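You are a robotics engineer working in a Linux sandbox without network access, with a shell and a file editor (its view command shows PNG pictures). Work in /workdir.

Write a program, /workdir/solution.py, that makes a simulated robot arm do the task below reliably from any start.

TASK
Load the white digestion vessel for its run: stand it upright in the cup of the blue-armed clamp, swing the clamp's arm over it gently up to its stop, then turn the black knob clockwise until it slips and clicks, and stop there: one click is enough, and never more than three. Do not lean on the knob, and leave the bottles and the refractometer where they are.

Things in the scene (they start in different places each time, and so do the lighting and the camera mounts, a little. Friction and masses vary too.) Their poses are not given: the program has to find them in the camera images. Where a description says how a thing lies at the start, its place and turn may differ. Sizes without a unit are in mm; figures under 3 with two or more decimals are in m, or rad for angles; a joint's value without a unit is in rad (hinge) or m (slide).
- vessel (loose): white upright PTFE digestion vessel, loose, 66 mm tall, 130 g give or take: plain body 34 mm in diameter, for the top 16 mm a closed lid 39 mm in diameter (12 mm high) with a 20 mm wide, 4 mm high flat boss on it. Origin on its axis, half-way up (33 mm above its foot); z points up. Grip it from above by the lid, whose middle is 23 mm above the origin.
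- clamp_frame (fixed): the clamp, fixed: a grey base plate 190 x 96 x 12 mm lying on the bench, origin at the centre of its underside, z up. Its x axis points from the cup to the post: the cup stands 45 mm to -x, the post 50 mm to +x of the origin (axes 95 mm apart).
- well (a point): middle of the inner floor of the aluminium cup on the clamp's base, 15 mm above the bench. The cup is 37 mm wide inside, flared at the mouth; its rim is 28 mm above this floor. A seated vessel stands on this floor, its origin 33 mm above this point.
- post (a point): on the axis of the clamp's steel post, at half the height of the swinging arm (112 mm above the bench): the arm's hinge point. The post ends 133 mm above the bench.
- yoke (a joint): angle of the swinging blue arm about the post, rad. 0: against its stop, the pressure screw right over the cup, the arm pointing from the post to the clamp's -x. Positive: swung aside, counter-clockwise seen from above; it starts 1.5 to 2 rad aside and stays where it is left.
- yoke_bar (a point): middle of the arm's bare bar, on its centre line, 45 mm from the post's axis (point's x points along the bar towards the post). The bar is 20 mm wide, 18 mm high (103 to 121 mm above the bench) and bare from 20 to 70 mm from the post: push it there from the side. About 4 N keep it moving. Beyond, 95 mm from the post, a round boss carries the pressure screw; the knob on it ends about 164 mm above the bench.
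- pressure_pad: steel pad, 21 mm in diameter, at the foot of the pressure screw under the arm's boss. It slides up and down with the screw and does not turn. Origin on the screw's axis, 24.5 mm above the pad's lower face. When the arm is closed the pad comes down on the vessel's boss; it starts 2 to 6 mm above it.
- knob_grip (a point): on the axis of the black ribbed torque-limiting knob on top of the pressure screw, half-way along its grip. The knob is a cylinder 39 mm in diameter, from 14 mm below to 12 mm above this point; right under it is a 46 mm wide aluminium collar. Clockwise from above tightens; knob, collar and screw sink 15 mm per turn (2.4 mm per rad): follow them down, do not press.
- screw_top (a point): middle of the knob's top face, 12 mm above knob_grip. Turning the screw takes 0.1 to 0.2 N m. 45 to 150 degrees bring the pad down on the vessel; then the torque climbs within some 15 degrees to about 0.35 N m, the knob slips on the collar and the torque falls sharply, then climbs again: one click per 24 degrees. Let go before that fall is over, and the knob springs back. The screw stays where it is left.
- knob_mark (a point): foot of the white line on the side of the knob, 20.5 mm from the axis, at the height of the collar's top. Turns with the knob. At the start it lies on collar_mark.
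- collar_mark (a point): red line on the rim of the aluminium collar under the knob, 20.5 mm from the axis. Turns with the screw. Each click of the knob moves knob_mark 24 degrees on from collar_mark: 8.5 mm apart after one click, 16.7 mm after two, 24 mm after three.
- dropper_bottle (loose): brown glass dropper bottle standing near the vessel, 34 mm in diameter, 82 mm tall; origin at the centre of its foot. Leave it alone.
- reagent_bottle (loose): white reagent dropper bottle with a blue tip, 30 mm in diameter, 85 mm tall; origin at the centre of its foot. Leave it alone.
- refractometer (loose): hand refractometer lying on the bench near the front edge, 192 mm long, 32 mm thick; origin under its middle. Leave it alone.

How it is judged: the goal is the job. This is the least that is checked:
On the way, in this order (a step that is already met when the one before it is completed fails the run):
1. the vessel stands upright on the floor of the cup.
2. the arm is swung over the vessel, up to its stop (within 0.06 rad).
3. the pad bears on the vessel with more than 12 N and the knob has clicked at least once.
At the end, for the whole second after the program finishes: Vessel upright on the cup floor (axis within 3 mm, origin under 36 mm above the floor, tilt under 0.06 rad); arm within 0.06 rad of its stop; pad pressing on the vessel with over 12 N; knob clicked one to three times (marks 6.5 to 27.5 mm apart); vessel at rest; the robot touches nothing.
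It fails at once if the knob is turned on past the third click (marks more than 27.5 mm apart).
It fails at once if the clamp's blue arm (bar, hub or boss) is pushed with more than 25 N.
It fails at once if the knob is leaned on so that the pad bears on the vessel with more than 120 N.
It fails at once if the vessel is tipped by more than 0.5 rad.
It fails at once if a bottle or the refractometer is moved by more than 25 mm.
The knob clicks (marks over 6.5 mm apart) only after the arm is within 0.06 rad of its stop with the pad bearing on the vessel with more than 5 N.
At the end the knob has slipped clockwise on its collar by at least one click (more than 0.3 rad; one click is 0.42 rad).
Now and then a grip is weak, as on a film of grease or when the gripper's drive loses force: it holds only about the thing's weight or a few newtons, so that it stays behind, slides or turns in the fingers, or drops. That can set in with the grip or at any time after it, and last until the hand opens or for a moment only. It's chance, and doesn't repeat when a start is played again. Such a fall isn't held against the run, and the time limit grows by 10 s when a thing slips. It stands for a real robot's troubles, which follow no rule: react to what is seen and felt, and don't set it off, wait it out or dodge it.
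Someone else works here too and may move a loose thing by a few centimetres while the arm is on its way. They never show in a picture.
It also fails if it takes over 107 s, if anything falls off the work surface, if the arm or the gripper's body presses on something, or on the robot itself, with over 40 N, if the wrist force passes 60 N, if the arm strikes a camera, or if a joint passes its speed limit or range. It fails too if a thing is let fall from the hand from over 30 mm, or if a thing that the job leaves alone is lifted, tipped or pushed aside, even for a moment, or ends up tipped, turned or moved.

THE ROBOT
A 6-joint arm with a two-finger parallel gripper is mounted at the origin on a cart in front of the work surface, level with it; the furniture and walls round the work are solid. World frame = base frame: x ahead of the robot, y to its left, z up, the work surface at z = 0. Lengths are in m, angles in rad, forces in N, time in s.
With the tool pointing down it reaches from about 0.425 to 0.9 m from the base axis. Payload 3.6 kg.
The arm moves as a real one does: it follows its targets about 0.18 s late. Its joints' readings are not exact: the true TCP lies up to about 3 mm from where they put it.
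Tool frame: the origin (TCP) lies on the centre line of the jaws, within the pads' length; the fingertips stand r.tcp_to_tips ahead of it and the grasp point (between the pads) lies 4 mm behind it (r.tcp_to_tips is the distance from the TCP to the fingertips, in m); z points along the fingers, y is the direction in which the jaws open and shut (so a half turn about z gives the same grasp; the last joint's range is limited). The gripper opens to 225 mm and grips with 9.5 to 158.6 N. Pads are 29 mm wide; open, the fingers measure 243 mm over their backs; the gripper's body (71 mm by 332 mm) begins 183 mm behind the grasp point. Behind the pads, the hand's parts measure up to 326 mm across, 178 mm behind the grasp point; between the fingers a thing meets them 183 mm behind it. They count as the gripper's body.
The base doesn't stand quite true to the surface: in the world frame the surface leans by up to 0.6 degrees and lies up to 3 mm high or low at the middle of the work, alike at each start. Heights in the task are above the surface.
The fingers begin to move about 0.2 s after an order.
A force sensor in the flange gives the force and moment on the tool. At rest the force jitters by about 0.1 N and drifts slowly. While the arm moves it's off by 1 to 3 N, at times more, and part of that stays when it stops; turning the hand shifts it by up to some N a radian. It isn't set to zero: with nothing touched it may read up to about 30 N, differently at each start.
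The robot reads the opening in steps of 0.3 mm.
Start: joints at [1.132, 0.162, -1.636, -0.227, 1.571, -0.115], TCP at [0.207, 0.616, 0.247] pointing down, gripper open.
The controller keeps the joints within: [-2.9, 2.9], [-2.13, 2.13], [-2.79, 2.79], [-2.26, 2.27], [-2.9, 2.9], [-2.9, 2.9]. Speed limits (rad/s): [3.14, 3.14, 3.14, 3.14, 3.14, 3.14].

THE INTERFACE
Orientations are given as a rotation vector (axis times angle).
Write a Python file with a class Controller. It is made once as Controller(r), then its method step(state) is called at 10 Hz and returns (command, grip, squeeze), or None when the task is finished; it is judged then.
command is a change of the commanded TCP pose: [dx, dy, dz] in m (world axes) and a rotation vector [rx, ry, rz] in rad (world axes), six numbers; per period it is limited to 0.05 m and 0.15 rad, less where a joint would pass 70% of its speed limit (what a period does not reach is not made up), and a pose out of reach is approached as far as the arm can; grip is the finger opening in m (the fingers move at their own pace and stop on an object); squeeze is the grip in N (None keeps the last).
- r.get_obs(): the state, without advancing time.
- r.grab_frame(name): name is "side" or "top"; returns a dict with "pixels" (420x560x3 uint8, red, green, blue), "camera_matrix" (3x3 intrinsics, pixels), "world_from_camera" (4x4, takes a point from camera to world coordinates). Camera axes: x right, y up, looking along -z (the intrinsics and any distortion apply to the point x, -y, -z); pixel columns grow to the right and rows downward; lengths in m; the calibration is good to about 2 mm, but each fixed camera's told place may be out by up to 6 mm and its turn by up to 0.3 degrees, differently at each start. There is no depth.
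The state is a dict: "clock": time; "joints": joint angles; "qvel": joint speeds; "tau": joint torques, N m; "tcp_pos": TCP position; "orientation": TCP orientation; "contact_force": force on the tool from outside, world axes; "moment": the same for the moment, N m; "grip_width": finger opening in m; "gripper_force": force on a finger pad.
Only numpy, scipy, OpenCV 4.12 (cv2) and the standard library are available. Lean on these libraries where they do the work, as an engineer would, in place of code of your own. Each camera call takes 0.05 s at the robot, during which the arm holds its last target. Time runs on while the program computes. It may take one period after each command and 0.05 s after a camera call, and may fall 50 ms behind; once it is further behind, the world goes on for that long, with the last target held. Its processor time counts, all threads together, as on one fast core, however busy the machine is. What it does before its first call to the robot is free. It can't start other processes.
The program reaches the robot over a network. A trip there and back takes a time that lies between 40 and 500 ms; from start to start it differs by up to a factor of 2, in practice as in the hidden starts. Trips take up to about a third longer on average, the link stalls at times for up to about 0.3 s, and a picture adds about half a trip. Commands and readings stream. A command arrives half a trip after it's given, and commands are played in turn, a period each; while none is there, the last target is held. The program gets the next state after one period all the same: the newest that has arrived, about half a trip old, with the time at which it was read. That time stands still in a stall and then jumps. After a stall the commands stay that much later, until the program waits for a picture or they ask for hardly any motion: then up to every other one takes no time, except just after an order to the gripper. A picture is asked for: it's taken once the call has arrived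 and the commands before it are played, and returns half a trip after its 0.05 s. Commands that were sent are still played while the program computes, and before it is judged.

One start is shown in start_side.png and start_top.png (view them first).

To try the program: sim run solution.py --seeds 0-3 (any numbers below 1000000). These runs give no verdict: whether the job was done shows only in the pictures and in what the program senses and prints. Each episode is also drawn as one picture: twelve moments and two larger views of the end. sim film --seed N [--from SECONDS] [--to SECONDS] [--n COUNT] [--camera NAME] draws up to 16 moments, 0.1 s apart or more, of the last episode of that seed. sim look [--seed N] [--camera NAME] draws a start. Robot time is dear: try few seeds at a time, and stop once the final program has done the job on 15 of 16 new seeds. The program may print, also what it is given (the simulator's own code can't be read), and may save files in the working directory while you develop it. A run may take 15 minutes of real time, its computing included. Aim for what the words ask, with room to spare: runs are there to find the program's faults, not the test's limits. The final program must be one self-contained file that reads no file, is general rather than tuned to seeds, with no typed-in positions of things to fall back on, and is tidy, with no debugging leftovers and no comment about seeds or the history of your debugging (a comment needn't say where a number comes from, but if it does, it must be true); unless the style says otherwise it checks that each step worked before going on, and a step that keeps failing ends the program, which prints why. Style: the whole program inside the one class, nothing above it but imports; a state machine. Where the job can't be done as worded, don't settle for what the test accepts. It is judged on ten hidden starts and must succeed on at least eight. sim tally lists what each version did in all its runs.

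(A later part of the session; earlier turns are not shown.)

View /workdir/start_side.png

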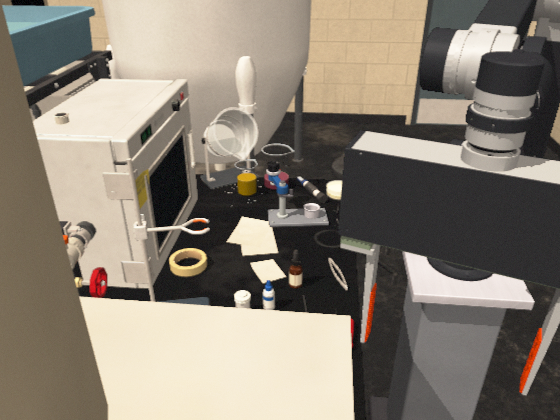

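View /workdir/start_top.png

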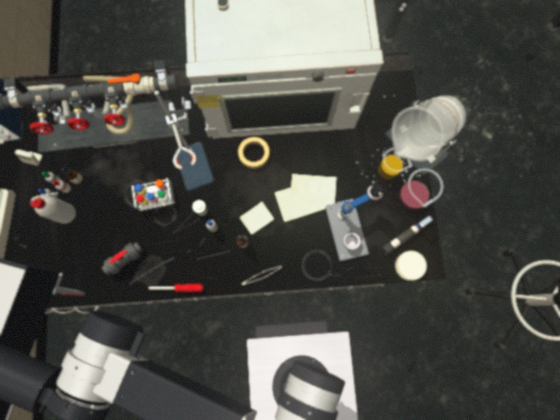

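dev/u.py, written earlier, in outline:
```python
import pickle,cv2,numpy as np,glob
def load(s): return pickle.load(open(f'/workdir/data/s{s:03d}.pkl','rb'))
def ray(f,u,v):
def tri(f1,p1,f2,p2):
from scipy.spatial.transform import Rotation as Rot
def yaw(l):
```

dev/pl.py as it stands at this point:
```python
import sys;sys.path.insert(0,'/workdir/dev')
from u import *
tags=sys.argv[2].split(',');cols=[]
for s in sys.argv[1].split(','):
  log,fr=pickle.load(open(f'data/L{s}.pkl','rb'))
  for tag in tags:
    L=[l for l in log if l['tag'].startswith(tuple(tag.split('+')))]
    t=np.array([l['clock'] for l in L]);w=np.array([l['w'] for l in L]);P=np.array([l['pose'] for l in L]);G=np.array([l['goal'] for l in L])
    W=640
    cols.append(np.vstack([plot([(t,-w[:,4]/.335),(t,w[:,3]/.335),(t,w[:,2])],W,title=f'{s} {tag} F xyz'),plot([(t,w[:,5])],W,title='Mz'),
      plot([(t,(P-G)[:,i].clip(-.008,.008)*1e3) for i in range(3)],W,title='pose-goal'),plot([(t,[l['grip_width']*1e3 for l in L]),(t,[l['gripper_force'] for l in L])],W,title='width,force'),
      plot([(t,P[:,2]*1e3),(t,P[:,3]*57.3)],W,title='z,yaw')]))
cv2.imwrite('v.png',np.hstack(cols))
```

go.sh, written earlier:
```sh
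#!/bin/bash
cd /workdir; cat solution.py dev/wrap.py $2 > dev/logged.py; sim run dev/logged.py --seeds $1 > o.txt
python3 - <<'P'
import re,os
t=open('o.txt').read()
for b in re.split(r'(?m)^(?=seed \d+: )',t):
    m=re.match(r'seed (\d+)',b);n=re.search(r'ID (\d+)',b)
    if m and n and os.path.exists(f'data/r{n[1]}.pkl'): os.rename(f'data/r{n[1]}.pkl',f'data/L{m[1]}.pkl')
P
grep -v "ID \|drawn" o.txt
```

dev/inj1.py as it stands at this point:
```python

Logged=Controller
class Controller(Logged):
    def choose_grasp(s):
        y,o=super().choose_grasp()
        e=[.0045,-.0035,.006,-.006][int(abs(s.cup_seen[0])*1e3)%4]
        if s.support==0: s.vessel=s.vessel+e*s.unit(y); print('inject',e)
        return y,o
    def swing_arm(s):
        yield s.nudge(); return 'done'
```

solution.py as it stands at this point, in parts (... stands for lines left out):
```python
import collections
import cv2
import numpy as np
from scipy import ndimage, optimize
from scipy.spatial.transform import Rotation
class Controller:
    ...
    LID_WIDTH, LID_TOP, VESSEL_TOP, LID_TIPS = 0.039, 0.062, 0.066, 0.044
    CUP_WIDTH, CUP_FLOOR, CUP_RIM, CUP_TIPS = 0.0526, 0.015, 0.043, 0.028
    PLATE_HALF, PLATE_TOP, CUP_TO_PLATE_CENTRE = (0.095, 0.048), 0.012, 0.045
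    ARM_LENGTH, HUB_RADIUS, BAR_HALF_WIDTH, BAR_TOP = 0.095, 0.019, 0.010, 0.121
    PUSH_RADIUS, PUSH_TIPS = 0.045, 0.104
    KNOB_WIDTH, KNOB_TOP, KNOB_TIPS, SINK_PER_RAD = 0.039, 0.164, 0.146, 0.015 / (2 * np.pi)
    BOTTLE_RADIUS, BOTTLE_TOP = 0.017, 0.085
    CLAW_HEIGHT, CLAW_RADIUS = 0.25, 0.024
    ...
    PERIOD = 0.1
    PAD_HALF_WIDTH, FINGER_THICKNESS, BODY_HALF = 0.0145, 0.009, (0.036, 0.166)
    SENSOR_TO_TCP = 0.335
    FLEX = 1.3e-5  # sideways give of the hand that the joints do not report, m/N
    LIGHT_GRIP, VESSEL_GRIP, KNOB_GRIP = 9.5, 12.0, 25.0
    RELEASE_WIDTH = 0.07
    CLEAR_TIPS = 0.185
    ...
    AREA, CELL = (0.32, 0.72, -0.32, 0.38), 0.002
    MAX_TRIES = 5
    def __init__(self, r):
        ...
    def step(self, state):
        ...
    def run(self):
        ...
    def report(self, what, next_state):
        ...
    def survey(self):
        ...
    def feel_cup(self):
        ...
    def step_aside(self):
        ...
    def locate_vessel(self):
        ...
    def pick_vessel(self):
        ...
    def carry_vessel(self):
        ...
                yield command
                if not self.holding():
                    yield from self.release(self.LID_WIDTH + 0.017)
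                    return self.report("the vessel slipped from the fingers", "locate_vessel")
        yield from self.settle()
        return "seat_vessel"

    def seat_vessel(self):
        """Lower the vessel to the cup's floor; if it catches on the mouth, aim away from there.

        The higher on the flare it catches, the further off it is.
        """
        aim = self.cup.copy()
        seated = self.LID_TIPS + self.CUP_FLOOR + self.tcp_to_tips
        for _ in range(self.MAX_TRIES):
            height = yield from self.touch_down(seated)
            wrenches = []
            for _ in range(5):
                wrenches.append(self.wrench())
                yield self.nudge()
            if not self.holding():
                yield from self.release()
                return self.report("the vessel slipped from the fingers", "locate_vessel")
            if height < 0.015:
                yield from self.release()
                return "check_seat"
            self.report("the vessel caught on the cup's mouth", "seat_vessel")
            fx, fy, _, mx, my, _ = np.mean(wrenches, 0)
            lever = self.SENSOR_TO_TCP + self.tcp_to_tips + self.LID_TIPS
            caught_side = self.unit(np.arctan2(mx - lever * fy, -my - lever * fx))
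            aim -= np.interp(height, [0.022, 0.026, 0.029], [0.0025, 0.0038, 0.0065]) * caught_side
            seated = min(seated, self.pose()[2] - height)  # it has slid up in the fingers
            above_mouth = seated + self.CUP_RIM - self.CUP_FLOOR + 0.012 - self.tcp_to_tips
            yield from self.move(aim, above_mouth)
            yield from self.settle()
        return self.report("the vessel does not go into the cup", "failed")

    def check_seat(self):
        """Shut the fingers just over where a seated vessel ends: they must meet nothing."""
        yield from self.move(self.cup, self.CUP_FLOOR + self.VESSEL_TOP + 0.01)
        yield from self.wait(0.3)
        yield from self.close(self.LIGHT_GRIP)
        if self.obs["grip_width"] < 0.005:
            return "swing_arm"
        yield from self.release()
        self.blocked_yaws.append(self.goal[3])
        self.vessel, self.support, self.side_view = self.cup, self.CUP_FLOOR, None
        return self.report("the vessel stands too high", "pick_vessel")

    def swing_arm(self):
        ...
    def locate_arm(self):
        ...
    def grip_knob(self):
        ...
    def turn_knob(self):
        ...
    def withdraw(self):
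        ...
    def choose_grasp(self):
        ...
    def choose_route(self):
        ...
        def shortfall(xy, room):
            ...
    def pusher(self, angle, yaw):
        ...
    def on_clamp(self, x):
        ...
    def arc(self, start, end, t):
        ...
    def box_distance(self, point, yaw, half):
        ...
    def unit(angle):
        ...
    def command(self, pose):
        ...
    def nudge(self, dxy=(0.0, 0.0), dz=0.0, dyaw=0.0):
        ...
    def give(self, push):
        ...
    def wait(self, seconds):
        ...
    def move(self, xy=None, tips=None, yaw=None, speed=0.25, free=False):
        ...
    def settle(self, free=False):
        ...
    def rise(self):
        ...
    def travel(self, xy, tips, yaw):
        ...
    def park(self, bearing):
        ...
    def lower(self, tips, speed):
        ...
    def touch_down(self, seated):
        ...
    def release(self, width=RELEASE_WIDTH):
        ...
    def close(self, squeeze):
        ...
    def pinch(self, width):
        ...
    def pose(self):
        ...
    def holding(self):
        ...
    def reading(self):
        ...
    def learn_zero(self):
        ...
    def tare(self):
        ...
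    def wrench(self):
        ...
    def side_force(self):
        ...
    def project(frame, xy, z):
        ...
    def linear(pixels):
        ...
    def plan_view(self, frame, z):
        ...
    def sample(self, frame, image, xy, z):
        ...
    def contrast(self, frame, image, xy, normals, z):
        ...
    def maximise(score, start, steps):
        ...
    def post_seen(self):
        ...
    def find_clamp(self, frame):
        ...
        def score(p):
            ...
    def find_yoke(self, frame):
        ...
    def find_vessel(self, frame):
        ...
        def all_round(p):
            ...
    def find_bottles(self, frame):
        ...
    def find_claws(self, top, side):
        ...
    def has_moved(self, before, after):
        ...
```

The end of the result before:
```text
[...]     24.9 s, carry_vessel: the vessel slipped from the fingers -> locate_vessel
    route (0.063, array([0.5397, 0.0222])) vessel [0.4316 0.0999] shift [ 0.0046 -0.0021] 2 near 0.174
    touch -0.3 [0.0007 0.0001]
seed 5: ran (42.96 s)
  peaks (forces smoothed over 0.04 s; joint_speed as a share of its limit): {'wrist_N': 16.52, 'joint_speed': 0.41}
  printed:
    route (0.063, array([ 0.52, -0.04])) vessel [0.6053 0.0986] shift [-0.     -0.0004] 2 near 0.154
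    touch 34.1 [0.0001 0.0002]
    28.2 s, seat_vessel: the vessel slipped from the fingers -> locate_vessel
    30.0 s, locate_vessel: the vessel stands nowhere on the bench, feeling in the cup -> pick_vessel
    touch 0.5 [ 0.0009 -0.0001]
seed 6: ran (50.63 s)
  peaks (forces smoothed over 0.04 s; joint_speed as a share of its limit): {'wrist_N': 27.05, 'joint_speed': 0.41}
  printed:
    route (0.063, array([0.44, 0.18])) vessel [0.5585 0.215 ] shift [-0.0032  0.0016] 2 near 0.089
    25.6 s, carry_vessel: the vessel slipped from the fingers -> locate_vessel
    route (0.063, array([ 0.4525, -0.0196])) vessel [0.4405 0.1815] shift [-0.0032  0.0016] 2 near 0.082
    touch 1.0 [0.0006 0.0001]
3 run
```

```bash
cd /workdir; python3 - <<'E'
import sys;sys.path.insert(0,'dev');sys.path.insert(0,'.')
from u import *
from solution import Controller as C
ims=[]
for s in (18,19,20):
    log,fr=pickle.load(open(f'data/L{s}.pkl','rb'));print(s)
    for l in log:
        w=l['w']
        if l['tag']=='seat_vessel' and w[2]>3 and s<20:
            L=.335+.052
            print('  %.2f'%l['clock'],(l['pose'][:3]*1e3).round(1),w.round(2),(np.array([-w[4]-L*w[0],w[3]-L*w[1]])/w[2]*1e3).round(0))
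    f=fr[-2][3];u=C.project(f,log[-1]['pose'][:2],.06).astype(int);print(log[-1]['pose'])
    ims.append(cv2.resize(f['pixels'][u[1]-35:u[1]+35,u[0]-35:u[0]+35],None,fx=8,fy=8,interpolation=cv2.INTER_CUBIC))
cv2.imwrite('v.png',np.hstack(ims)[...,::-1])
E
```

View /workdir/v.png

```text
18
  31.19 [553.8 -81.   88.1] [ 0.9  -0.05  3.58  0.14 -0.34  0.02] [-4. 44.]
  31.29 [554.2 -81.1  87.8] [ 1.7   2.09  7.05  0.81 -0.6  -0.03] [-8. -0.]
  31.36 [554.6 -81.2  87.5] [ 2.25  3.06  9.58  1.35 -0.85 -0.03] [-3. 17.]
  31.48 [555.1 -81.3  87.3] [ 2.08  3.91 10.32  1.64 -0.81 -0.02] [ 1. 13.]
  31.58 [555.1 -81.3  87.3] [ 2.38  3.84 10.29  1.65 -0.86 -0.04] [-6. 16.]
  31.68 [555.  -81.3  87.2] [ 4.03  3.68 14.16  1.54 -1.44 -0.04] [-8.  8.]
  31.79 [554.9 -81.2  87.2] [ 4.44  3.1  16.04  1.38 -1.76  0.  ] [ 3. 11.]
  31.88 [554.8 -81.2  87.1] [ 4.76  3.34 16.77  1.36 -1.86 -0.02] [1. 4.]
  31.93 [554.8 -81.2  87.1] [ 4.95  3.27 16.82  1.35 -1.89 -0.03] [-1.  5.]
  32.09 [554.3 -81.1  87.2] [ 6.99 -0.21 18.62  0.04 -2.41  0.04] [-16.   6.]
  32.19 [553.  -81.1  87.9] [ 5.63 -1.25 12.78 -0.53 -1.96  0.03] [-17.  -4.]
  35.19 [555.  -83.3  90.1] [-0.98  0.44  4.69  0.54  0.29 -0.  ] [20. 79.]
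  35.29 [555.4 -83.4  89.9] [-1.76  1.15  9.37  0.76  0.55  0.  ] [14. 33.]
  35.36 [555.7 -83.3  89.8] [-2.14  1.65 11.76  0.94  0.72 -0.  ] [ 9. 26.]
  35.49 [555.9 -83.4  89.8] [-2.42  1.76 11.81  0.96  0.75  0.02] [16. 23.]
  35.58 [555.9 -83.3  89.7] [-2.21  1.77 11.77  0.94  0.72 -0.  ] [11. 22.]
  35.69 [555.9 -83.4  89.8] [-2.33  1.74 11.72  0.95  0.72  0.  ] [16. 24.]
  35.79 [555.9 -83.3  89.8] [-2.39  1.69 11.53  0.96  0.75 -0.  ] [15. 26.]
  35.88 [555.9 -83.3  89.7] [-1.95  1.69 11.65  0.94  0.74  0.01] [ 1. 24.]
  35.98 [555.9 -83.3  89.8] [-2.01  1.76 11.75  0.97  0.73  0.  ] [ 4. 25.]
  36.09 [554.7 -83.1  89.1] [ 1.31  2.3  14.12  0.72 -0.31  0.03] [-14. -12.]
  38.18 [553.5 -85.9  94.6] [-0.13  0.41  3.02  0.22  0.05 -0.  ] [-1. 21.]
  38.29 [553.9 -86.   94.3] [-0.33  1.46  7.34  0.77  0.18  0.  ] [-7. 28.]
  38.39 [553.9 -85.9  93.7] [-1.04  4.98  7.67  2.09  0.33  0.01] [ 9. 21.]
  38.48 [553.8 -85.9  93.6] [-0.81  5.82  5.4   2.45  0.37  0.01] [-10.  37.]
  38.59 [553.8 -85.9  93.6] [-0.8   5.82  5.13  2.53  0.38  0.01] [-13.  54.]
  38.69 [553.8 -85.8  93.6] [-0.83  6.1   5.15  2.53  0.36  0.02] [-8. 32.]
  38.79 [553.8 -85.8  93.6] [-0.89  5.88  5.19  2.51  0.39  0.  ] [-9. 45.]
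  38.88 [553.8 -85.9  93.6] [-0.74  5.89  5.07  2.52  0.37  0.01] [-17.  47.]
  38.98 [553.8 -85.9  93.6] [-0.58  5.77  5.46  2.5   0.35  0.02] [-23.  49.]
  39.09 [553.1 -85.7  93.1] [ 0.45  7.65 13.77  2.9   0.08  0.01] [-19.  -4.]
  39.17 [551.7 -85.5  92.6] [ 1.43  9.22  7.54  3.43 -0.46  0.03] [-12. -18.]
  39.29 [550.3 -87.3  94.5] [ 1.12  5.02  3.41  2.15 -0.32 -0.  ] [-34.  62.]
  41.09 [554.7 -92.4  95.1] [-1.25  0.38  6.89  0.28  0.55 -0.01] [-9. 19.]
  41.18 [555.2 -92.6  95. ] [-2.43  0.94 11.38  0.46  0.92 -0.  ] [2. 9.]
  41.27 [555.6 -92.7  95. ] [-3.31  1.8  15.28  0.6   1.18  0.01] [ 6. -6.]
  41.38 [555.8 -92.8  95. ] [-3.29  1.37 14.73  0.51  1.17  0.01] [ 7. -1.]
  41.48 [555.8 -92.7  95. ] [-3.36  1.37 14.71  0.51  1.17 -0.01] [ 9. -1.]
  41.59 [555.8 -92.7  95. ] [-3.23  1.18 14.47  0.52  1.18  0.  ] [5. 5.]
  41.69 [555.6 -92.7  94.9] [-3.88  0.84 20.11  0.41  1.36  0.  ] [7. 4.]
  41.79 [555.6 -92.7  94.9] [-4.08  1.1  20.86  0.38  1.38 -0.02] [10. -2.]
  41.89 [555.6 -92.7  94.9] [-4.    1.09 21.47  0.37  1.38 -0.01] [ 8. -2.]
  41.97 [555.3 -92.6  94.7] [-2.26  3.01 22.88  1.09  1.07  0.03] [-9. -3.]
  43.89 [548.3 -92.9  95. ] [-2.03  1.11  8.82  0.42  0.53 -0.01] [29. -1.]
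  43.98 [548.7 -93.   95. ] [-2.75  1.99 12.1   0.77  0.78  0.  ] [23.  0.]
  44.07 [549.1 -93.1  94.9] [-3.32  1.59 14.36  0.65  0.94 -0.01] [24.  2.]
  44.17 [549.2 -93.1  94.9] [-3.54  2.5  15.43  0.91  1.04 -0.01] [22. -3.]
  44.29 [549.3 -93.2  94.9] [-3.49  2.35 15.37  0.91  1.01  0.  ] [23.  0.]
  44.39 [549.3 -93.1  94.9] [-3.27  2.3  15.28  0.91  1.02  0.01] [16.  2.]
  44.49 [549.3 -93.1  94.9] [-3.36  2.28 15.3   0.92  1.02  0.01] [18.  2.]
  44.57 [549.1 -93.1  94.9] [-4.04  2.34 19.59  0.85  1.11  0.01] [23. -3.]
  44.67 [549.1 -93.1  94.9] [-3.81  2.63 20.07  0.84  1.13 -0.  ] [17. -9.]
  44.79 [548.9 -93.   94.7] [-3.45  3.69 22.69  1.36  1.05  0.01] [12. -3.]
[ 0.5407 -0.0927  0.1035  0.0691]
19
  27.91 [ 422.1 -146.4   96.4] [-0.72 -0.18  3.29  0.03  0.2  -0.  ] [25. 30.]
  28.02 [ 422.6 -146.7   96.2] [-1.48  0.17  8.13  0.19  0.35  0.02] [28. 15.]
  28.12 [ 423.  -147.    96.1] [-2.02  0.46 10.86  0.39  0.48 -0.01] [28. 20.]
  28.20 [ 423.  -147.    96.1] [-2.5   0.72 10.31  0.39  0.5   0.02] [45. 10.]
  28.30 [ 423.  -147.    96.1] [-1.98  0.8  10.58  0.41  0.49  0.03] [26. 10.]
  28.43 [ 422.9 -146.9   96.1] [-2.81 -0.9  14.68 -0.12  0.66 -0.01] [29. 16.]
  28.52 [ 422.9 -146.9   96. ] [-2.53 -1.09 16.67 -0.33  0.67 -0.  ] [19.  6.]
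  28.62 [ 422.8 -146.9   96. ] [-2.66 -1.35 17.13 -0.39  0.68 -0.02] [20.  8.]
  28.73 [ 422.7 -147.    96. ] [-3.02 -1.07 19.49 -0.18  0.81 -0.02] [18. 12.]
  28.82 [ 421.2 -146.9   95.7] [ 0.69 -2.15  7.89 -0.61 -0.36 -0.04] [12. 29.]
  31.73 [ 416.6 -149.3   90.9] [-5.36  3.87 13.93  1.76  1.77  0.09] [22. 19.]
  31.82 [ 417.  -149.6   90.9] [-6.95  4.6  18.6   2.12  2.15  0.08] [29. 18.]
  31.93 [ 417.5 -149.9   90.8] [-6.92  5.46 22.46  2.23  2.22  0.09] [20.  5.]
  32.02 [ 417.6 -149.9   90.8] [-6.49  5.73 21.94  2.38  2.15  0.11] [16.  7.]
  32.12 [ 417.6 -149.9   90.8] [-6.26  5.69 22.48  2.29  2.1   0.08] [14.  4.]
  32.23 [ 417.  -149.6   90.3] [-6.34  3.57 24.6   1.73  1.94  0.06] [21. 14.]
  32.32 [ 416.7 -149.4   90.1] [-6.89  4.78 26.43  1.97  2.1   0.11] [21.  4.]
  32.42 [ 416.6 -149.3   90. ] [-6.85  4.77 26.54  2.01  2.1   0.12] [21.  6.]
  32.52 [ 416.5 -149.3   90. ] [-7.05  4.56 26.64  2.04  2.11  0.11] [23. 10.]
  32.63 [ 414.8 -148.9   89.7] [-0.   -3.63  8.68 -0.9  -0.13 -0.03] [15. 58.]
  35.41 [ 413.4 -150.7   90.5] [ 0.04  2.98  5.68  1.22 -0.04 -0.01] [ 4. 11.]
  35.52 [ 413.9 -150.9   90.3] [-0.51  7.81 13.79  3.03  0.26  0.03] [-4.  0.]
  35.63 [ 414.4 -151.    90.2] [-1.66  9.94 18.5   3.85  0.61  0.05] [2. 0.]
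  35.73 [ 414.5 -151.    90.2] [-1.85  9.78 18.23  3.72  0.6   0.06] [ 7. -3.]
  35.82 [ 414.5 -151.    90.2] [-1.77  9.66 18.45  3.72  0.58  0.06] [ 6. -1.]
  35.92 [ 414.3 -150.8   90. ] [-0.76  9.23 25.14  3.48  0.14  0.06] [ 6. -4.]
  36.02 [ 414.  -150.7   89.9] [-0.53 10.04 25.62  3.79  0.11  0.06] [ 4. -4.]
  36.12 [ 413.9 -150.6   89.8] [-0.75 10.4  26.22  3.86  0.08  0.07] [ 8. -6.]
  36.23 [ 413.9 -150.5   89.7] [-0.52  9.63 25.87  3.59  0.01  0.05] [ 7. -5.]
  36.32 [ 413.1 -150.2   89.6] [ 2.54  1.98 17.8   0.72 -0.9   0.03] [-4. -2.]
  38.93 [ 410.2 -149.3   90.9] [ 0.29  0.67  3.55  0.33 -0.15 -0.01] [12. 20.]
  39.01 [ 410.5 -149.5   90.7] [ 0.58  1.42  6.03  0.67 -0.23 -0.01] [ 1. 20.]
  39.10 [ 410.8 -149.6   90.4] [ 0.9   2.84  9.58  1.26 -0.36 -0.  ] [ 1. 17.]
  39.21 [ 411.  -149.8   90.4] [ 0.89  3.11 10.04  1.29 -0.35  0.01] [1. 9.]
  39.31 [ 411.  -149.7   90.4] [ 0.92  2.96 10.11  1.24 -0.36  0.01] [1. 9.]
  39.40 [ 410.9 -149.7   90.3] [ 1.86  2.57 13.38  1.05 -0.75  0.01] [2. 4.]
  39.52 [ 410.7 -149.6   90.2] [ 2.74  1.57 15.5   0.66 -1.01  0.02] [-3.  3.]
  39.63 [ 410.7 -149.6   90.2] [ 2.72  1.33 15.99  0.58 -1.06  0.02] [0. 4.]
  39.71 [ 410.6 -149.6   90.2] [ 2.83  1.32 16.35  0.55 -1.07  0.02] [-2.  2.]
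  39.83 [ 410.  -149.3   90. ] [ 4.49 -0.73 16.64 -0.56 -1.6   0.01] [ -8. -17.]
  41.73 [ 409.8 -153.    94.5] [-0.25  3.21  4.01  1.01 -0.01  0.01] [ 26. -59.]
  41.83 [ 410.  -153.    94.1] [-0.79  5.58  8.38  2.01  0.15  0.04] [ 18. -18.]
  41.92 [ 410.2 -153.1   93.8] [-1.33  9.45 13.94  3.44  0.53  0.08] [ -1. -16.]
  42.01 [ 410.3 -153.2   93.7] [-1.81  9.37 12.81  3.55  0.55  0.09] [12. -6.]
  42.12 [ 410.3 -153.2   93.7] [-1.79  9.56 12.85  3.56  0.59  0.07] [  8. -10.]
  42.20 [ 410.1 -153.    93.5] [-1.27  8.45 13.21  3.14  0.39  0.09] [  8. -10.]
  42.31 [ 409.6 -152.8   93.2] [-0.97  7.59 12.03  2.76  0.2   0.09] [ 15. -15.]
  42.41 [ 409.5 -152.7   93.1] [-0.64  6.64 10.51  2.45  0.12  0.06] [ 12. -11.]
  42.52 [ 409.4 -152.7   93. ] [-0.46  6.65 10.47  2.42  0.12  0.08] [  6. -14.]
[ 0.4053 -0.148   0.1029  0.2301]
20
[ 0.407  -0.1033  0.0995  0.3493]
```

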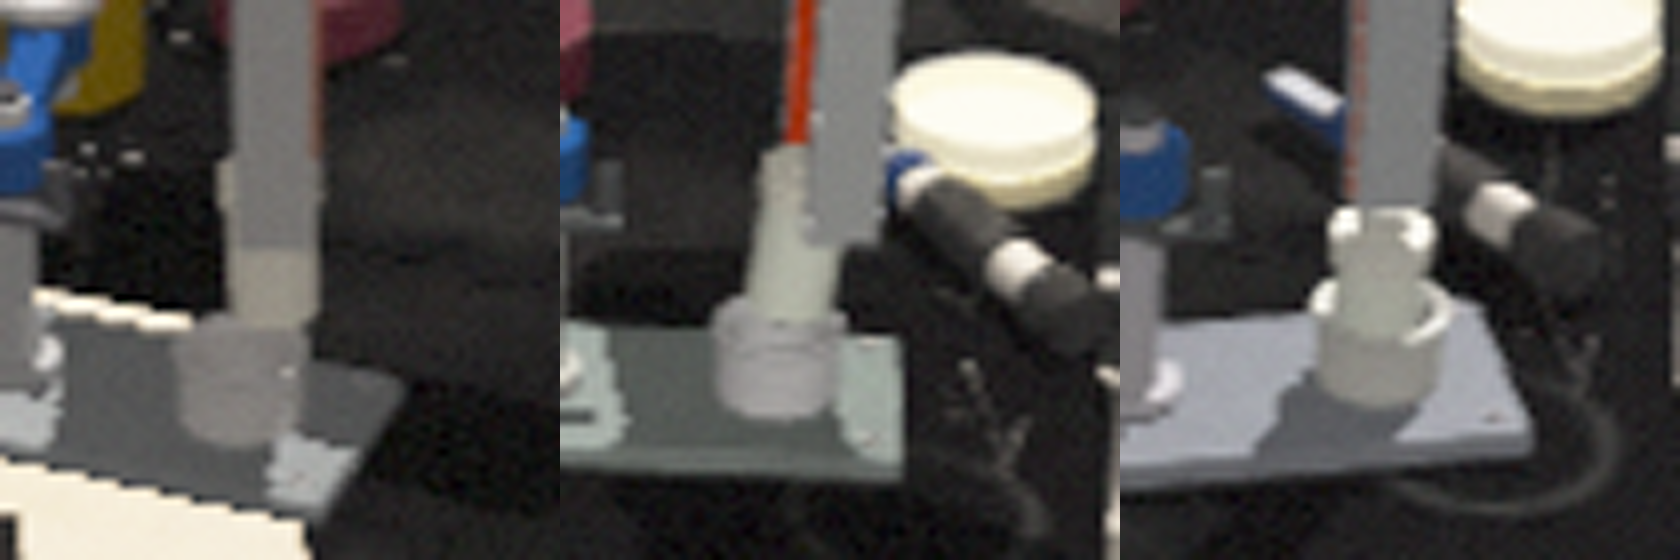

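```bash
cd /workdir; python3 - <<'E'
s=open('solution.py').read()
def between(a,b,new):
    global s
    i=s.index(a);j=s.index(b,i);s=s[:i]+new+s[j:]
between("    def seat_vessel","    def check_seat",'''    def seat_vessel(self):
        """Lower the vessel to the cup's floor; if it catches on the mouth, lift it and re-aim.

        The jaws centre the vessel, so it can only be off across the pads. The mouth's push tells
        which way, and the higher on the flare it catches, the further off it is.
        """
        aim, across = self.cup.copy(), self.unit(self.goal[3])
        seated = self.LID_TIPS + self.CUP_FLOOR + self.tcp_to_tips
        for _ in range(self.MAX_TRIES):
            height = yield from self.touch_down(seated)
            push = 0.0
            for _ in range(5):
                push += self.side_force() @ across
                yield self.nudge()
            if not self.holding():
                yield from self.release()
                return self.report("the vessel slipped from the fingers", "locate_vessel")
            if height < 0.015:
                yield from self.release()
                return "check_seat"
            self.report("the vessel caught on the cup's mouth", "seat_vessel")
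            aim += np.sign(push) * np.interp(height, [0.022, 0.026, 0.029], [0.0025, 0.0036, 0.0065]) * across
            seated = min(seated, self.pose()[2] - height)  # it may have slid up in the fingers
            yield from self.move(aim, seated - self.tcp_to_tips + self.CUP_RIM - self.CUP_FLOOR + 0.012)
            yield from self.settle()
        return self.report("the vessel does not go into the cup", "failed")

''')
open('solution.py','w').write(s)
E
sed -i 's/\[.0045,-.0035,.006,-.006\]/[.0045,-.0035,.006,-.006]/' dev/inj1.py; dev/go.sh 17-21 dev/inj1.py | grep -v "^    \[\|route"; cp dev/inj1.py dev/inj3.py; sed -i 's/e=\[.*/e=0./' dev/inj3.py;  dev/go.sh 13 dev/inj3.py | grep -v "^    \[\|route"; sim tally | tail -4
```

```text
seed 17: ran (41.98 s)
  peaks (forces smoothed over 0.04 s; joint_speed as a share of its limit): {'wrist_N': 24.26, 'joint_speed': 0.41}
  printed:
    inject 0.0045
    touch 30.5 [0.0009 0.0001]
    31.5 s, seat_vessel: the vessel caught on the cup's mouth -> seat_vessel
    touch 3.7 [0.0058 0.0038]
seed 18: ran (44.0 s)
  peaks (forces smoothed over 0.04 s; joint_speed as a share of its limit): {'wrist_N': 28.39, 'joint_speed': 0.41}; upsets: ['vessel was moved 35 mm at 2.1 s']
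  printed:
    inject 0.0045
    touch 29.8 [0.0011 0.0002]
    30.4 s, seat_vessel: the vessel caught on the cup's mouth -> seat_vessel
    touch 30.3 [0.0075 0.0005]
    33.5 s, seat_vessel: the vessel caught on the cup's mouth -> seat_vessel
    touch 30.5 [0.0013 0.0002]
    36.3 s, seat_vessel: the vessel caught on the cup's mouth -> seat_vessel
    touch 30.8 [0.0068 0.0007]
    39.1 s, seat_vessel: the vessel caught on the cup's mouth -> seat_vessel
    touch 38.3 [ 0.0018 -0.0002]
    41.4 s, seat_vessel: the vessel caught on the cup's mouth -> seat_vessel
    42.2 s, seat_vessel: the vessel does not go into the cup -> failed
seed 19: ran (43.09 s)
  peaks (forces smoothed over 0.04 s; joint_speed as a share of its limit): {'wrist_N': 26.22, 'joint_speed': 0.41}
  printed:
    inject -0.006
    touch 29.4 [0.0007 0.0001]
    28.5 s, seat_vessel: the vessel caught on the cup's mouth -> seat_vessel
    touch 24.3 [-0.0053 -0.0016]
    32.3 s, seat_vessel: the vessel caught on the cup's mouth -> seat_vessel
    touch 2.5 [-0.0086 -0.0022]
seed 20: ran (54.72 s)
  peaks (forces smoothed over 0.04 s; joint_speed as a share of its limit): {'wrist_N': 25.99, 'joint_speed': 0.41}; upsets: ['vessel was moved 26 mm at 2.0 s']
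  printed:
    inject -0.006
    21.8 s, pick_vessel: the lid is not firmly between the fingers -> locate_vessel
    inject -0.006
    touch 29.4 [ 0.0011 -0.    ]
    40.1 s, seat_vessel: the vessel caught on the cup's mouth -> seat_vessel
    touch 24.3 [-0.0052 -0.0023]
    43.9 s, seat_vessel: the vessel caught on the cup's mouth -> seat_vessel
    touch 3.1 [-0.0083 -0.0033]
seed 21: ran (39.88 s)
  peaks (forces smoothed over 0.04 s; joint_speed as a share of its limit): {'wrist_N': 23.88, 'joint_speed': 0.41}
  printed:
    inject 0.006
    touch 29.1 [0.0007 0.0001]
    28.9 s, seat_vessel: the vessel caught on the cup's mouth -> seat_vessel
    touch 1.9 [0.0066 0.0024]
5 run
seed 13: ran (40.26 s)
  peaks (forces smoothed over 0.04 s; joint_speed as a share of its limit): {'wrist_N': 27.27, 'joint_speed': 0.41}; upsets: ['vessel was moved 32 mm at 2.6 s']
  printed:
    inject 0.0
    touch 31.4 [ 0.001 -0.   ]
    29.3 s, seat_vessel: the vessel caught on the cup's mouth -> seat_vessel
    touch 4.3 [-0.0058 -0.0005]
1 run
version 10, dev/logged.py: 3 runs, on seeds 4-6; peak wrist force 27 N, highest fall 43 mm, largest shift of a thing to be left alone 0 mm
version 11, dev/logged.py: 5 runs, on seeds 17-21; peak wrist force 28 N, highest fall 0 mm, largest shift of a thing to be left alone 0 mm
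version 12, dev/logged.py: 1 runs, on seeds 13; peak wrist force 27 N, highest fall 0 mm, largest shift of a thing to be left alone 0 mm
The program as it stands hasn't run.
```

```bash
cd /workdir; grep route o.txt; python3 dev/pl.py 18,13 pick+carry+seat; cp v.png v2.png; python3 - <<'E'
import sys;sys.path.insert(0,'dev');sys.path.insert(0,'.')
from u import *
from solution import Controller as C
ims=[]
for s in (18,13):
    log,fr=pickle.load(open(f'data/L{s}.pkl','rb'));print(s)
    k=0
    for l in log:
        w=l['w']
        if l['tag']=='seat_vessel' and w[2]>2:
            k+=1
            if k<24: print('  %.2f'%l['clock'],(l['pose'][:3]*1e3).round(1),w.round(2))
    f=fr[-2][3];u=C.project(f,log[-1]['pose'][:2],.06).astype(int);print(log[-1]['pose'])
    ims.append(cv2.resize(f['pixels'][u[1]-35:u[1]+35,u[0]-35:u[0]+35],None,fx=8,fy=8,interpolation=cv2.INTER_CUBIC))
cv2.imwrite('v.png',np.hstack(ims)[...,::-1])
E
```

View /workdir/v.png

View /workdir/v2.png

```text
    route (0.063, array([ 0.51  , -0.1505])) vessel [0.545  0.0637] shift [-0.0091 -0.0017] 2 near 0.125
18
  29.38 [554.1 -80.8  99.3] [ 1.31  0.25  2.35  0.1  -0.33 -0.01]
  29.69 [553.9 -80.8  97. ] [ 0.99  0.76  2.6   0.13 -0.46 -0.03]
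  29.77 [554.2 -80.8  96.8] [ 1.16  1.3   4.44  0.53 -0.54 -0.03]
  29.89 [554.7 -80.9  96.6] [ 1.51  2.28  8.41  0.87 -0.77 -0.03]
  29.98 [555.1 -81.   96.4] [ 2.61  2.63  9.92  1.14 -0.89 -0.06]
  30.09 [555.1 -81.1  96.4] [ 2.35  2.53  9.29  1.08 -0.84 -0.04]
  30.17 [555.1 -81.   96.4] [ 2.38  2.91  9.41  1.09 -0.82 -0.05]
  30.29 [555.1 -81.1  96.4] [ 2.26  2.78  9.64  1.1  -0.84 -0.03]
  30.39 [555.  -81.   96.4] [ 3.23  2.34 12.36  0.96 -1.16 -0.03]
  30.48 [555.  -81.   96.4] [ 3.31  2.09 12.84  0.92 -1.17 -0.03]
  30.57 [555.  -81.   96.3] [ 3.15  2.13 12.83  0.92 -1.22 -0.05]
  30.69 [554.8 -81.   96.2] [ 4.49  1.84 19.94  0.57 -1.85 -0.02]
  30.79 [554.4 -80.9  96.5] [ 2.19  0.05  8.72 -0.16 -0.98  0.  ]
  32.88 [560.7 -80.5  96.9] [-2.16  1.26  7.41  0.37  0.73  0.01]
  32.98 [561.1 -80.6  96.7] [-3.59  3.03 12.8   0.87  1.38  0.01]
  33.09 [561.7 -80.8  96.8] [-4.35  3.72 17.7   1.23  1.74  0.03]
  33.18 [562.1 -80.9  96.6] [-5.93  2.5  21.6   0.89  2.2   0.02]
  33.28 [562.2 -81.   96.7] [-5.67  2.9  21.2   0.98  2.12  0.02]
  33.39 [562.2 -81.   96.6] [-5.74  2.85 21.35  0.95  2.11  0.01]
  33.49 [561.7 -80.9  96.4] [-6.9   0.65 26.8   0.18  2.48 -0.01]
  33.58 [561.6 -80.9  96.3] [-6.94  1.49 28.53  0.35  2.63 -0.01]
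  33.69 [561.4 -81.   96.2] [-6.6   0.71 28.48  0.19  2.57 -0.04]
  33.77 [560.9 -80.9  96. ] [-3.76 -0.59 20.89 -0.36  1.73 -0.04]
[ 0.5595 -0.0814  0.1017  0.071 ]
13
  27.43 [ 511.  -150.5  115.4] [-0.46  0.55  2.01  0.1   0.12 -0.01]
  28.73 [ 510.6 -150.3   98.4] [-1.46 -0.08  7.1   0.19  0.55  0.04]
  28.81 [ 511.  -150.5   98.3] [-2.76  1.05 11.79  0.48  0.99  0.01]
  28.91 [ 511.5 -150.8   98.2] [-3.89  1.3  17.11  0.72  1.34  0.02]
  29.03 [ 512.1 -151.    98.2] [-5.45  2.47 23.34  1.11  1.81  0.06]
  29.13 [ 512.4 -151.1   98.2] [-5.29  2.56 23.05  1.1   1.75  0.04]
  29.24 [ 512.4 -151.1   98.2] [-5.34  2.59 23.32  1.12  1.7   0.05]
  29.30 [ 512.1 -151.    98. ] [-6.1   0.07 27.45  0.39  1.94  0.02]
  29.44 [ 511.3 -150.7   97.4] [-5.18 -1.98 26.69 -0.5   1.69  0.01]
  29.53 [ 511.1 -150.6   97.3] [-5.56 -2.   26.72 -0.64  1.77 -0.04]
  29.64 [ 510.8 -150.7   97.2] [-4.41 -1.61 22.32 -0.45  1.42  0.  ]
  29.73 [ 509.5 -150.5   97.2] [ 1.58 -0.11  4.22  0.02 -0.4  -0.01]
  34.73 [ 503.9 -150.9   70.9] [-0.23  0.44  2.49  0.15 -0.06 -0.01]
  34.82 [ 504.2 -151.    70.8] [ 0.16  1.39  4.97  0.43 -0.15 -0.02]
  34.92 [ 504.5 -151.2   70.7] [ 0.62  1.94  8.16  0.73 -0.27 -0.02]
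  35.03 [ 504.8 -151.3   70.6] [ 0.67  2.26  9.3   0.83 -0.3  -0.01]
  35.14 [ 504.8 -151.3   70.6] [ 0.47  2.54  9.22  0.88 -0.27 -0.05]
  35.23 [ 504.8 -151.3   70.6] [ 0.33  2.63  9.26  0.86 -0.26 -0.01]
  35.34 [ 504.8 -151.3   70.6] [ 0.51  2.36  9.19  0.86 -0.26 -0.03]
  35.42 [ 504.8 -151.3   70.6] [ 0.38  2.27  9.06  0.85 -0.24 -0.02]
  35.52 [ 504.7 -151.3   70.5] [ 1.49  1.7  12.46  0.67 -0.57 -0.02]
  35.64 [ 504.7 -151.3   70.6] [ 1.38  1.83 12.64  0.67 -0.58 -0.04]
  35.73 [ 504.7 -151.3   70.5] [ 1.27  1.99 12.57  0.65 -0.58 -0.02]
[ 0.51   -0.1504  0.0995  0.1092]
```

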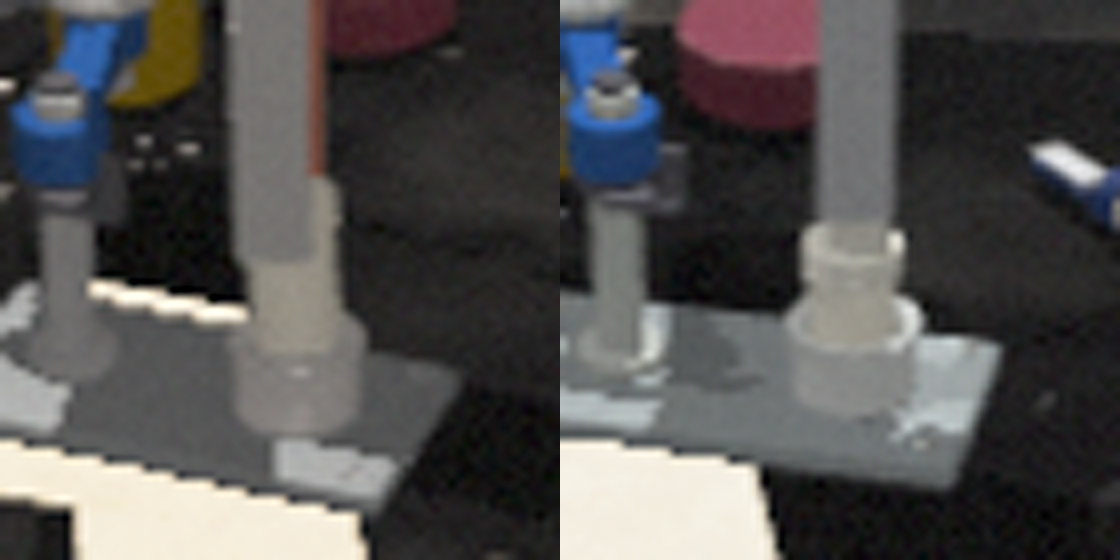

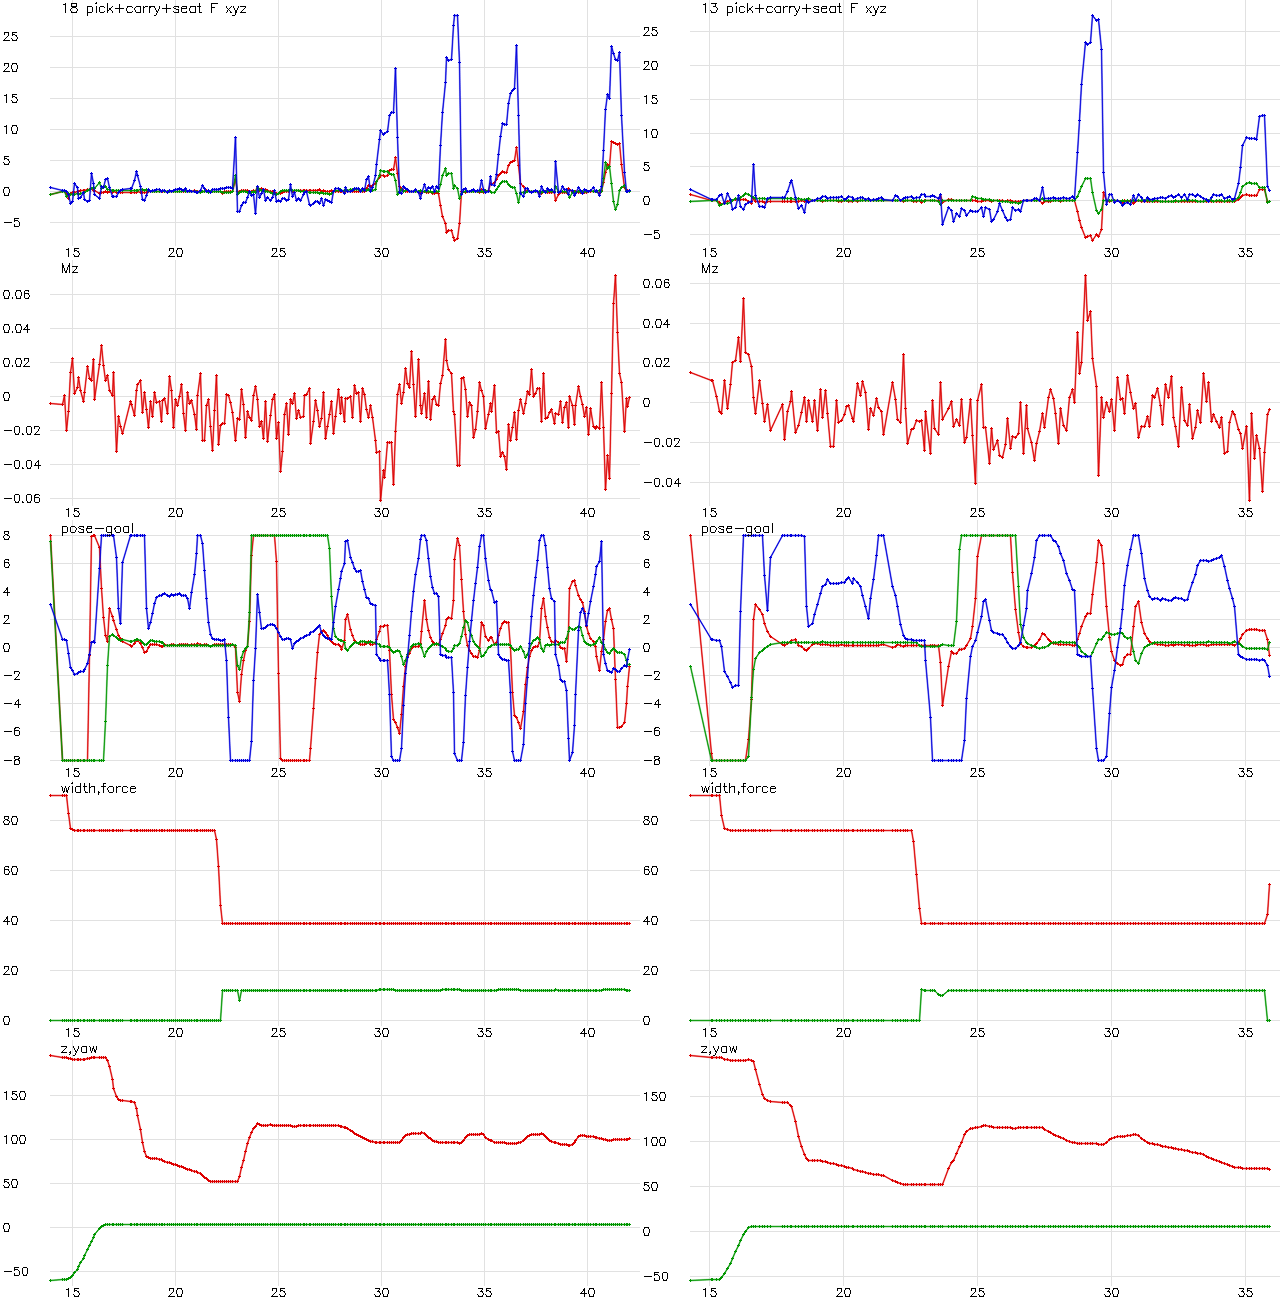

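```bash
cd /workdir; python3 - <<'E'
import sys;sys.path.insert(0,'dev');sys.path.insert(0,'.')
from u import *
for s in (18,13,17,19,21,5,10,14):
    log,fr=pickle.load(open(f'data/L{s}.pkl','rb'));print(s)
    i=[k for k,l in enumerate(log) if l['tag']=='carry_vessel'][0]
    for l in log[i+3:i+12]: print('  %.2f'%l['clock'],((l['pose']-log[i]['pose'])[:3]*1e3).round(1),l['w'][:5].round(1),'%.1f %.1f'%(l['grip_width']*1e3,l['gripper_force']))
E
```

```text
18
  22.78 [0. 0. 0.] [-0.  -0.1  0.5 -0.  -0. ] 38.5 12.0
  22.89 [-0.2 -0.  -0.1] [ 2.6  3.3  8.7  0.8 -0.7] 38.5 12.0
  22.99 [-3.4 -1.4  0.3] [-0.7 -0.1 -3.2 -0.2  0. ] 38.5 12.0
  23.08 [-4.  -1.7  5.4] [-0.3  1.8 -3.2 -0.1 -0. ] 38.8 7.8
  23.19 [-2.1 -0.9 15.8] [-0.9  0.  -2.2 -0.  -0.1] 38.5 12.0
  23.27 [-1.1 -0.5 24. ] [-0.1 -0.2 -1.7 -0.  -0.1] 38.5 12.0
  23.38 [-0.4 -0.2 34.1] [-0.3  0.5 -1.8 -0.  -0.1] 38.5 12.0
  23.48 [-0.1 -0.1 42.7] [-1.2  0.2 -0.9 -0.  -0. ] 38.5 12.0
  23.57 [ 0.   0.  49.7] [ 0.7 -0.1 -0.  -0.  -0. ] 38.5 12.0
13
  23.42 [ 0.  0. -0.] [0.  0.3 0.7 0.  0. ] 38.5 12.0
  23.54 [-0. -0. -0.] [ 0.4  0.3  0.3 -0.1 -0. ] 38.8 10.0
  23.62 [-1.2  0.  -0.4] [ 1.6 -0.5  0.9 -0.2 -0.3] 38.8 10.0
  23.71 [-4.3  0.1  0.4] [-0.3  0.  -3.5  0.   0.1] 38.8 10.0
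  23.71 [-4.3  0.1  0.4] [-0.3  0.  -3.5  0.   0.1] 38.8 10.0
  23.94 [-1.5  0.  18. ] [-0.8 -0.7 -1.  -0.  -0. ] 38.5 12.0
  24.04 [-0.4  0.  23.9] [ 0.2  0.4 -1.4  0.  -0.1] 38.5 12.0
  24.12 [-0.6  0.  26.8] [-0.3  0.3 -3.1  0.   0. ] 38.5 12.0
  24.24 [-0.5  0.  34.7] [-0.3  0.6 -1.9  0.  -0. ] 38.5 12.0
17
  22.48 [ 0. -0.  0.] [ 0.  -0.4  0.6  0.   0. ] 38.5 12.0
  22.58 [ 0. -0.  0.] [ 0.  -0.4  0.6  0.   0. ] 38.5 12.0
  22.68 [-1.3 -0.4  0.1] [ 2.1  1.4  1.7  0.3 -0.5] 38.5 12.0
  22.77 [-4.6 -1.5  1.6] [-1.5 -0.  -4.7 -0.   0.2] 38.5 12.0
  22.88 [-3.1 -1.  10.5] [-1.6 -0.7 -2.9  0.1 -0. ] 38.5 12.0
  22.98 [-1.6 -0.5 19.5] [-0.1  0.2 -1.8  0.  -0. ] 38.5 12.0
  23.05 [-0.9 -0.3 26.6] [-0.3  0.5 -2.1  0.  -0. ] 38.5 12.0
  23.18 [-0.2 -0.1 37.9] [-0.4 -0.3 -1.7  0.  -0. ] 38.5 12.0
  23.28 [-0.  -0.  46.7] [-0.3 -0.4 -2.4 -0.   0. ] 38.5 12.0
19
  22.32 [-0. -0. -0.] [ 0.  -0.1 -0.1  0.  -0. ] 38.5 12.0
  22.42 [-0.4 -0.  -0. ] [ 3.6 -0.8  6.8 -0.2 -1.1] 38.5 12.0
  22.52 [-4.3 -0.3  0.6] [-1.3  0.2 -4.8  0.   0.2] 38.5 12.0
  22.62 [-3.8 -0.2  7.2] [-0.   0.6 -2.3 -0.  -0. ] 38.5 12.0
  22.73 [-2.1 -0.2 15.7] [ 0.5 -0.5 -2.8 -0.  -0.1] 38.5 12.0
  22.82 [-1.9 -0.1 23.8] [-0.5  0.3 -2.6 -0.   0. ] 38.5 12.0
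  22.92 [-1.7 -0.1 31.3] [-0.1 -0.2 -2.1 -0.   0. ] 38.5 12.0
  23.00 [-1.7 -0.1 38.1] [-0.3  0.4 -1.9 -0.  -0. ] 38.5 12.0
  23.04 [-1.7 -0.1 41.4] [-0.2 -0.5 -1.9 -0.  -0. ] 38.5 12.0
21
  22.28 [0. 0. 0.] [-0.1  0.5 -0.3  0.   0. ] 38.5 12.0
  22.39 [-0.1 -0.  -0. ] [ 1.3  0.7  3.8 -0.  -0.4] 38.5 12.0
  22.49 [-3.5 -0.9  0.1] [-0.4 -1.3 -3.9 -0.1  0.1] 38.5 12.0
  22.60 [-4.  -1.1  5.9] [-0.1  0.5 -2.6 -0.  -0.1] 38.5 12.0
  22.70 [-2.1 -0.6 14.7] [ 0.9  0.3 -2.6  0.  -0.1] 38.5 12.0
  22.80 [-1.  -0.3 24. ] [-0.4 -0.4 -1.6  0.  -0.1] 38.5 12.0
  22.90 [-0.4 -0.1 33. ] [-0.4  0.1 -1.4 -0.  -0.1] 38.5 12.0
  22.98 [-0.2 -0.1 39.4] [-0.4  0.2 -1.5 -0.  -0. ] 38.5 12.0
  23.10 [ 0.1  0.  49.1] [-0.4  0.  -0.5 -0.  -0. ] 38.5 12.0
5
  21.75 [-0.  0. -0.] [-0.4 -0.   0.3  0.  -0. ] 38.5 12.0
  21.85 [-0.3  0.  -0. ] [ 3.3  0.7  7.6  0.1 -1. ] 38.5 12.0
  21.94 [-3.7 -0.1  0.4] [-0.9  0.3 -3.3  0.1  0.1] 38.5 12.0
  22.02 [-4.6 -0.2  4.1] [-1.  -0.4 -3.1  0.   0.1] 38.5 12.0
  22.12 [-2.6 -0.1 13.9] [-0.3  1.5 -2.9 -0.  -0.1] 38.5 12.0
  22.24 [-1.1 -0.  25. ] [ 0.1  0.4 -1.4 -0.  -0. ] 38.5 12.0
  22.35 [-0.4 -0.  35. ] [-0.8  0.8 -1.1 -0.  -0. ] 38.5 12.0
  22.45 [-0.1  0.  43.4] [-1.2  0.4 -1.7 -0.  -0. ] 38.5 12.0
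  22.55 [ 0.   0.  50.8] [-0.6 -1.2 -1.6 -0.  -0. ] 38.5 12.0
10
  22.14 [0. 0. 0.] [0.1 0.3 0.4 0.1 0. ] 38.5 15.0
  22.25 [0.  0.  0.1] [-0.   0.3  0.5  0.1  0. ] 38.5 15.0
  22.34 [-1.9 -0.3  0.1] [ 4.2  0.6  2.7  0.1 -0.7] 38.5 15.0
  22.45 [-4.7 -0.8  3.4] [-0.6 -0.2 -4.1  0.   0.1] 38.5 15.0
  22.54 [-3.  -0.5 11.6] [ 0.7 -0.1 -3.5  0.  -0.1] 38.5 15.0
  22.63 [-1.5 -0.3 20.4] [-0.1 -0.  -2.   0.  -0.1] 38.5 15.0
  22.74 [-0.7 -0.1 30.5] [ 1.4  0.  -1.5  0.  -0. ] 38.5 15.0
  22.85 [-0.2 -0.  40. ] [-0.4  1.1 -1.2  0.  -0. ] 38.5 15.0
  22.91 [-0.1 -0.  44.8] [ 0.1  0.4 -1.7  0.  -0. ] 38.5 15.0
14
  21.41 [0. 0. 0.] [-0.   0.1  0.   0.  -0. ] 38.5 15.0
  21.53 [0. 0. 0.] [-0.3 -0.   0.2 -0.  -0. ] 38.5 15.0
  21.63 [-1.6 -0.8 -0. ] [ 0.7  0.9  4.6  0.2 -0.5] 38.5 15.0
  21.71 [-4.  -2.   0.9] [-0.4 -0.5 -3.6 -0.1  0.2] 38.5 15.0
  21.82 [-3.  -1.5  7.5] [ 1.1  1.1 -2.4  0.  -0. ] 38.5 15.0
  21.93 [-1.5 -0.7 15.9] [ 0.6 -0.1 -2.3  0.  -0.1] 38.5 15.0
  22.02 [-0.8 -0.4 23.3] [-0.2  0.2 -2.2  0.  -0. ] 38.5 15.0
  22.11 [-0.4 -0.2 30.9] [ 0.6 -0.3 -2.4  0.  -0. ] 38.5 15.0
  22.22 [-0.1 -0.  40.2] [-0.8  0.6 -1.9 -0.  -0. ] 38.5 15.0
```

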